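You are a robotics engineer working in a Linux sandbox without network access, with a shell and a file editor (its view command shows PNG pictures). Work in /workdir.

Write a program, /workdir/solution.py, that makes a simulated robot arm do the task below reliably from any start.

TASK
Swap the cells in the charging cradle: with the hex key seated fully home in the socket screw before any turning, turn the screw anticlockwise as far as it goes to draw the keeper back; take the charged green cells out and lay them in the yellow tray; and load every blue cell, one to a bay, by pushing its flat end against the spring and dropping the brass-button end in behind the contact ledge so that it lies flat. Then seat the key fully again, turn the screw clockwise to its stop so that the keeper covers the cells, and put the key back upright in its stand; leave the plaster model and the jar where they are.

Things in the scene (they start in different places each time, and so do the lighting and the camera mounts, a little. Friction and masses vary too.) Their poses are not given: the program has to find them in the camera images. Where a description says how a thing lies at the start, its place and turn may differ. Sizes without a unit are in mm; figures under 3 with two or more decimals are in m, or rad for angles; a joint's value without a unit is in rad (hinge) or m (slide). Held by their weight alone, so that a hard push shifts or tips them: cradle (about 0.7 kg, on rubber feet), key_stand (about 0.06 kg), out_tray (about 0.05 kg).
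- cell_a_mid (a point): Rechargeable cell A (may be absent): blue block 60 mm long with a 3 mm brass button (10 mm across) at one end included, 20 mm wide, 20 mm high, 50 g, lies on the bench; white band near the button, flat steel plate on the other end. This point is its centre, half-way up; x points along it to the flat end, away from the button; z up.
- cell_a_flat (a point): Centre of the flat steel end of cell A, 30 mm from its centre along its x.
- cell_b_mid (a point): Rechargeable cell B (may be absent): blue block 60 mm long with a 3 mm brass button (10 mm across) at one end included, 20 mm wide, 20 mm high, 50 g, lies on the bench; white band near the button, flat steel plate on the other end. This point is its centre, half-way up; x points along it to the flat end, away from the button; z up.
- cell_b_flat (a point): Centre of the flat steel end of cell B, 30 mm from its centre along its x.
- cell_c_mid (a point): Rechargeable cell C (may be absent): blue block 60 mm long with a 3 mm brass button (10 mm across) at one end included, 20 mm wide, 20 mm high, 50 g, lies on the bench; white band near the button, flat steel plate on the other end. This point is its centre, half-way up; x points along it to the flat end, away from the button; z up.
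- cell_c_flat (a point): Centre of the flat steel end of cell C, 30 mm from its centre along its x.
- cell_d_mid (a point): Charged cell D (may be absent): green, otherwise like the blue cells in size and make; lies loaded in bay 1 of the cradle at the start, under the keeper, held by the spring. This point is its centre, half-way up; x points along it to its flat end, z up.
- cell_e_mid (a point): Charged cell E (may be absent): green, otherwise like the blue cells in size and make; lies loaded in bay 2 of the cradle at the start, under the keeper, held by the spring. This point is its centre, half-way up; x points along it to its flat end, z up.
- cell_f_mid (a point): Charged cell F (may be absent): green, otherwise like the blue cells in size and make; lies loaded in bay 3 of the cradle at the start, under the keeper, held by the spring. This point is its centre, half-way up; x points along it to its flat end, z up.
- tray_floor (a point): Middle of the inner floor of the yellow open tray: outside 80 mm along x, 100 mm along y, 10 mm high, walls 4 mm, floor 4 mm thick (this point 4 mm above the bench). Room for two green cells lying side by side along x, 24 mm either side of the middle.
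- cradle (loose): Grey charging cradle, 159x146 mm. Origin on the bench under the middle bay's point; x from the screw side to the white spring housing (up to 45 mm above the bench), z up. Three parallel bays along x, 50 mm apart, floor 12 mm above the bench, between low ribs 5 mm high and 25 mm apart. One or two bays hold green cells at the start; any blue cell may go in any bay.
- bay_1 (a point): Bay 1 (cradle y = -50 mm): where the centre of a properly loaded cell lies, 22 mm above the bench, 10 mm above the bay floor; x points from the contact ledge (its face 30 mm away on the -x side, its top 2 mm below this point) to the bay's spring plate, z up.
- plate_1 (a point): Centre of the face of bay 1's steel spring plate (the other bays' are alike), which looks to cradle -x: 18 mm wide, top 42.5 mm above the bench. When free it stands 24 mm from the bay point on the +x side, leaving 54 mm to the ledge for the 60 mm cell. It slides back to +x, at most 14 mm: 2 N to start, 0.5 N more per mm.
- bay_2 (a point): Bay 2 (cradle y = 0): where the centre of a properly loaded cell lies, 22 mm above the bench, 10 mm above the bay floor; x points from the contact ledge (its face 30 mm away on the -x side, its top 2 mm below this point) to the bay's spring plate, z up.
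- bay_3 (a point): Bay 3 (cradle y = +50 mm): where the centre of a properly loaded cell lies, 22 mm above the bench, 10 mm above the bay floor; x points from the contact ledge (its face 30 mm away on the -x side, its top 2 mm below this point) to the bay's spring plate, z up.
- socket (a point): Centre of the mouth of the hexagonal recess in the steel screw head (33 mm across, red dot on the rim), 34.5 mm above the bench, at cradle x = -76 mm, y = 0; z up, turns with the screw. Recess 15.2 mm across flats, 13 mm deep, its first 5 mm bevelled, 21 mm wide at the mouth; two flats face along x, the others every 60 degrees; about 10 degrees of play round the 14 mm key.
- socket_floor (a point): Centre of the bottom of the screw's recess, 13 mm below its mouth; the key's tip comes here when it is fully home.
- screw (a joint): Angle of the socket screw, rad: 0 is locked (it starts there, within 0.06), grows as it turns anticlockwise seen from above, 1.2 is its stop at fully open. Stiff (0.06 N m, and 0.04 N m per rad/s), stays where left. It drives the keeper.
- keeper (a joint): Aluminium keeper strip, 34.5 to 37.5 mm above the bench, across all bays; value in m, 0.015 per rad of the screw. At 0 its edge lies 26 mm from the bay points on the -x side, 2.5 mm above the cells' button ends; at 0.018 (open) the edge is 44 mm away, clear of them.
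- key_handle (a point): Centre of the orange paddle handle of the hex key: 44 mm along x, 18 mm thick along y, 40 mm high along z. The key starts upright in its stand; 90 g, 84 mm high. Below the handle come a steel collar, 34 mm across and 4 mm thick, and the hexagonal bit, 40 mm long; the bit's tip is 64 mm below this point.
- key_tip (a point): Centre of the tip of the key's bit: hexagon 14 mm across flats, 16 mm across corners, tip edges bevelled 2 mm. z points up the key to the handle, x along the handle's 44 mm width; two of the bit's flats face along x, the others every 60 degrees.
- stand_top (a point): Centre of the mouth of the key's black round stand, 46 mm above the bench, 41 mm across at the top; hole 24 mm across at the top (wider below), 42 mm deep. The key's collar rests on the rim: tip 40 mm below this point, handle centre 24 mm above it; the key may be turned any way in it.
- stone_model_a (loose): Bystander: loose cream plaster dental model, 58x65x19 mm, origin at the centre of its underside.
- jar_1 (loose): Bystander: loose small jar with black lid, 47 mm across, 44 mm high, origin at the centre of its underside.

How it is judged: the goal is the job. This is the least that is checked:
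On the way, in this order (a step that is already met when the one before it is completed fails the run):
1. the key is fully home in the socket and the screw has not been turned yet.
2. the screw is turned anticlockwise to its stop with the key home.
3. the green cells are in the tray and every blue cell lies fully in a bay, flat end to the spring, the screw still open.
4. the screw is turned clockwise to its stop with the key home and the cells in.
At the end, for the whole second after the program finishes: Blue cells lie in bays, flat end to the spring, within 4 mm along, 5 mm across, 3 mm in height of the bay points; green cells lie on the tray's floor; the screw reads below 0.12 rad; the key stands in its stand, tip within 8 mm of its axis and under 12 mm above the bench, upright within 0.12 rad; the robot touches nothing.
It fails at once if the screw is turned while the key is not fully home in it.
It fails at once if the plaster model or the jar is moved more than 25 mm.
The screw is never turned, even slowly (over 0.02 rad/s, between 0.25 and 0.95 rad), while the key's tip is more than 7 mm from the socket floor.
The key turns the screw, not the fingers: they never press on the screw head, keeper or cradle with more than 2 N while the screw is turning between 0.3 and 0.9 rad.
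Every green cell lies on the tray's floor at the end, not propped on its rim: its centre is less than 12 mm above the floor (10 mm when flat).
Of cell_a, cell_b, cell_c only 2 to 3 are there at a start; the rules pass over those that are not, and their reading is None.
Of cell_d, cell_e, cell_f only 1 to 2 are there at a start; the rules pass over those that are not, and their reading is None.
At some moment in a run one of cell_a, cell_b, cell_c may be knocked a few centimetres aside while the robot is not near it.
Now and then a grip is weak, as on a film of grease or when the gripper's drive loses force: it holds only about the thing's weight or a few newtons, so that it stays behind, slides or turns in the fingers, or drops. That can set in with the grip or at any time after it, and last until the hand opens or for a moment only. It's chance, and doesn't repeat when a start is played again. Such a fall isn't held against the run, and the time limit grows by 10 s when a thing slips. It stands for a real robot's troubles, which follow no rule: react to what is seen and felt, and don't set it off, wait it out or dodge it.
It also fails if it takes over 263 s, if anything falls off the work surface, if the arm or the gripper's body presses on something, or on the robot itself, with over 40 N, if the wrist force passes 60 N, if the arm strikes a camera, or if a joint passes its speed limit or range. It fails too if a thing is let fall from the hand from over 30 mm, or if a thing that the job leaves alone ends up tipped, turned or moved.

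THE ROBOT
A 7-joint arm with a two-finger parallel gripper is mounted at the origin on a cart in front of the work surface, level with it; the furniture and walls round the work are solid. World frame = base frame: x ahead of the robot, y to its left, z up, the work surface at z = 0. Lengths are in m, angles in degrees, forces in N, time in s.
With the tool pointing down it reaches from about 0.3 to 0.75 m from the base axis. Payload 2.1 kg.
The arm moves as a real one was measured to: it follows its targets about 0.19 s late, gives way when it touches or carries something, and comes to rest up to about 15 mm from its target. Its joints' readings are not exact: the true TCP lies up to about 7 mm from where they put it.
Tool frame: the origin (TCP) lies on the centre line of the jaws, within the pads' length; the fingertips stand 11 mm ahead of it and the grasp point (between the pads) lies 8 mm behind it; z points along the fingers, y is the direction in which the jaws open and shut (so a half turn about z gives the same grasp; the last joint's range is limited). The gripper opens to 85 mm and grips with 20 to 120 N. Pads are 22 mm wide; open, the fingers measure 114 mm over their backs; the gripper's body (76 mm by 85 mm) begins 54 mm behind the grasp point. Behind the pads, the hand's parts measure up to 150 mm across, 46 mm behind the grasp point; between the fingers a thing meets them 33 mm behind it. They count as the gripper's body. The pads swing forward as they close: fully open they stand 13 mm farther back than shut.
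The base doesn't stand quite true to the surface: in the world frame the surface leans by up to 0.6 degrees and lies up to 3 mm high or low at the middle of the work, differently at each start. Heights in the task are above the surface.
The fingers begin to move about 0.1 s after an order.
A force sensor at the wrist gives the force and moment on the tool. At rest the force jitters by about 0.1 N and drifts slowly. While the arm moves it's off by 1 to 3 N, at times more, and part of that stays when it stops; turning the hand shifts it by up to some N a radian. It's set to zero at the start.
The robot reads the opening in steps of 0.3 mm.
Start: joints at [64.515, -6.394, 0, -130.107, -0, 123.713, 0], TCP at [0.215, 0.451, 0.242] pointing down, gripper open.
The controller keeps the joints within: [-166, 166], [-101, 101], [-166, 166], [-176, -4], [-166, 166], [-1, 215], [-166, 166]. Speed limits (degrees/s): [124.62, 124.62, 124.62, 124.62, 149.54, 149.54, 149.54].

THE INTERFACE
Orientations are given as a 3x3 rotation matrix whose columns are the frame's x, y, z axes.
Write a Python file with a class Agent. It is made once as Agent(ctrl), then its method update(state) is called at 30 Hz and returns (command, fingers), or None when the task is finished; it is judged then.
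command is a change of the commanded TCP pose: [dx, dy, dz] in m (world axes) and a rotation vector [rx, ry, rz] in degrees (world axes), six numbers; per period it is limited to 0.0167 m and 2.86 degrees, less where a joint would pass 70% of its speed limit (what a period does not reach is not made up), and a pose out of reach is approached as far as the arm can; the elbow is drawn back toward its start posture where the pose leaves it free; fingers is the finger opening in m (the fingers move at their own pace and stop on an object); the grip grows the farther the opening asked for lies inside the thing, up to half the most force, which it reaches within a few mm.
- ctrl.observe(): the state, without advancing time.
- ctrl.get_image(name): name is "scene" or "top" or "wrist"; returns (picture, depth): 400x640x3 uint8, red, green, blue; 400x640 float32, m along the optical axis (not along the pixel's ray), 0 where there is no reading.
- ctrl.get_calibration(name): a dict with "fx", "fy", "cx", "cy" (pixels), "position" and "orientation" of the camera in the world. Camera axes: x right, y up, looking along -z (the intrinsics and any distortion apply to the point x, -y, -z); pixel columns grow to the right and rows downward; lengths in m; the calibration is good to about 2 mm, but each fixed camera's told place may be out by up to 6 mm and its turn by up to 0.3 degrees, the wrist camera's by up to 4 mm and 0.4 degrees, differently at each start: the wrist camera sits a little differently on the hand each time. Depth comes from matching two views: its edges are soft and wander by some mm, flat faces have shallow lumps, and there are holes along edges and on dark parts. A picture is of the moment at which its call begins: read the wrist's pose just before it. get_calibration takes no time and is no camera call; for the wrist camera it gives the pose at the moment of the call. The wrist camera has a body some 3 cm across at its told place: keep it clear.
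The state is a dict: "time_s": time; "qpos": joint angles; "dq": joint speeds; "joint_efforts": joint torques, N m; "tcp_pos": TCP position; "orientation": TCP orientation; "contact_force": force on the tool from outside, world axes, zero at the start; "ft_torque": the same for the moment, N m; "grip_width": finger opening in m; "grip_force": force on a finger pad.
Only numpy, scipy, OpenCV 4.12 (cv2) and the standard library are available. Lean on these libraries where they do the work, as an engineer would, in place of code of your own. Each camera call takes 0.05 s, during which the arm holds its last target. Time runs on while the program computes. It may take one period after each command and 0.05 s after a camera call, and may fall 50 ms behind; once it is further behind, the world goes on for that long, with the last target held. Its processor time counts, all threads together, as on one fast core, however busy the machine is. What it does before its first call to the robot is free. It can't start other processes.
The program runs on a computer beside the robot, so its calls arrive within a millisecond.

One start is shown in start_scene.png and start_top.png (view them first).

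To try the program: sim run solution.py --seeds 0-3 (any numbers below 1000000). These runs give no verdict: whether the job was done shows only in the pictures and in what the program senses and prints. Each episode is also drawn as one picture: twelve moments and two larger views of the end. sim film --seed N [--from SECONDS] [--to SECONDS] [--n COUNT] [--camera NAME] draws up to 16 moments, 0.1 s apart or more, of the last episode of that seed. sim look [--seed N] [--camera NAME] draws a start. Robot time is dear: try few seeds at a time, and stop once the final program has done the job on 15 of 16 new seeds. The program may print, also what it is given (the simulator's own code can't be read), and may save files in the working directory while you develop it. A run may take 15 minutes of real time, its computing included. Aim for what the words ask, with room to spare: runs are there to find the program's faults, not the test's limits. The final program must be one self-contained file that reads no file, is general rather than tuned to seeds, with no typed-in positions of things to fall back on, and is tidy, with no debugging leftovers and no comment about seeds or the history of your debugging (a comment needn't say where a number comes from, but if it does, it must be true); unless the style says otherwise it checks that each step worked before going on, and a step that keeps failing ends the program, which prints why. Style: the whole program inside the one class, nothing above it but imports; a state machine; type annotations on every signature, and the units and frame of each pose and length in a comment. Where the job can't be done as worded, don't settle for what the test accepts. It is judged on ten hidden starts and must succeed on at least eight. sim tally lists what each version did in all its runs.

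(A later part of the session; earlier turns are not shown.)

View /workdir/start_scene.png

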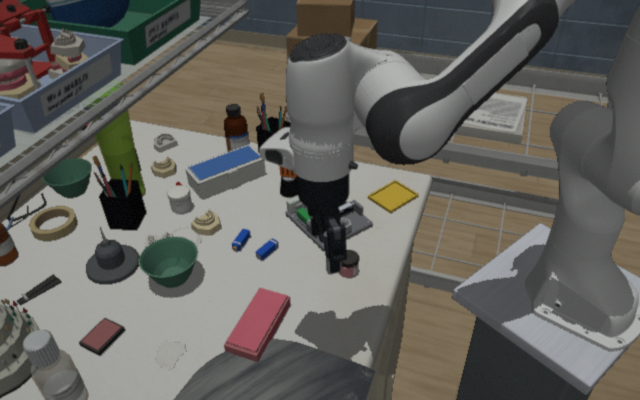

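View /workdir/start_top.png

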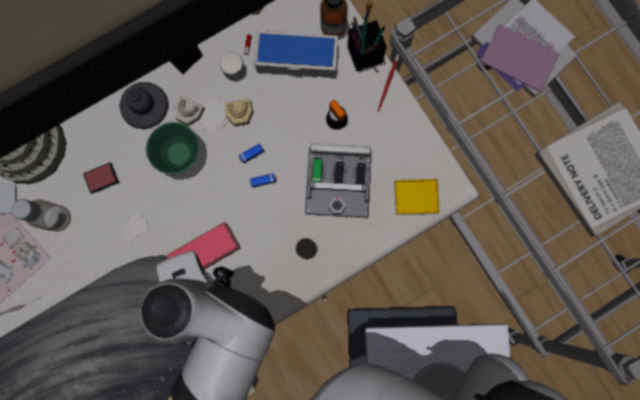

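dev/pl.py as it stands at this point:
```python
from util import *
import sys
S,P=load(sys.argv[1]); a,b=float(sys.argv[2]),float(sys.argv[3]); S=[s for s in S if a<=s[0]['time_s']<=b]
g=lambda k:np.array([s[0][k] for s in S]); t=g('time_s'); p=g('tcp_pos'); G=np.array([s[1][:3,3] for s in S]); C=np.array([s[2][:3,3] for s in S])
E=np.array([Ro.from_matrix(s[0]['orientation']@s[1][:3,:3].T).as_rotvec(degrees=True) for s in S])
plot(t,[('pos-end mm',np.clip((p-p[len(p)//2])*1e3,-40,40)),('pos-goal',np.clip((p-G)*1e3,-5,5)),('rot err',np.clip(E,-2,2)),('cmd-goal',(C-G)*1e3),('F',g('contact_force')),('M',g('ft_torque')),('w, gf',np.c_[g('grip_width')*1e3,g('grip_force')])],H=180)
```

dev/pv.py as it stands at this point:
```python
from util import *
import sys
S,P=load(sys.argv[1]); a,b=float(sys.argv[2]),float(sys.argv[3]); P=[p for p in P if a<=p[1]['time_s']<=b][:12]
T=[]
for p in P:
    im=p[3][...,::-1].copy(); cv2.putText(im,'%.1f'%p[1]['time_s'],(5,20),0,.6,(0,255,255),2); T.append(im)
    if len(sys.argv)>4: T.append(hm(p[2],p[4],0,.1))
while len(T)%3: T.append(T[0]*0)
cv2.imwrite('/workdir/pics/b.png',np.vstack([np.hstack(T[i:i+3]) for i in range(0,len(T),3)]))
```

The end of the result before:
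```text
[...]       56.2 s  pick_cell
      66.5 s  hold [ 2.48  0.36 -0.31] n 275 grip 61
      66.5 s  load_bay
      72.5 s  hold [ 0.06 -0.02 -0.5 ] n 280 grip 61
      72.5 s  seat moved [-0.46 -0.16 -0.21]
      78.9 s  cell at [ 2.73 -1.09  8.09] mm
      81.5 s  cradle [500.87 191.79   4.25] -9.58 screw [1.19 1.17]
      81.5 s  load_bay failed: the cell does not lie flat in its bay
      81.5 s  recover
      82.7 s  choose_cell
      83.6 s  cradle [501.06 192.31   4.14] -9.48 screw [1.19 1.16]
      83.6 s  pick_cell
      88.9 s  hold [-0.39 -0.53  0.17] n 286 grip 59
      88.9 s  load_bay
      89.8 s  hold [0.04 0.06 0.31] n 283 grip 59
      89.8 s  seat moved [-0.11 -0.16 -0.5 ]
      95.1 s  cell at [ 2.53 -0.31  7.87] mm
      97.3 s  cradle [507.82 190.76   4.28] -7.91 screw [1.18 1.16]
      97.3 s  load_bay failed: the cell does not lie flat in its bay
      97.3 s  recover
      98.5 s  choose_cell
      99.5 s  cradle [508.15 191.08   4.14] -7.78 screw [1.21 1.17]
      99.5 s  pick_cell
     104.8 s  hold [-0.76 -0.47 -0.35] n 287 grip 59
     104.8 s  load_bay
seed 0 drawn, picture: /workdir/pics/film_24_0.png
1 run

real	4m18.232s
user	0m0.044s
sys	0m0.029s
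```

```bash
cd /workdir/dev; wc ../solution.py; ls -la ../data/r_0.pkl; python3 pl.py 0 5 28; cp ../pics/a.png ../pics/c.png; python3 pl.py 0 44 50; cp ../pics/a.png ../pics/d.png; python3 pl.py 0 71 81; python3 pv.py 0 5 82
```

View /workdir/pics/c.png

View /workdir/pics/d.png

View /workdir/pics/a.png

View /workdir/pics/b.png

```text
 1075  6820 59256 ../solution.py
-rw-r--r-- 1 agent agent 67108864 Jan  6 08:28 ../data/r_0.pkl
```

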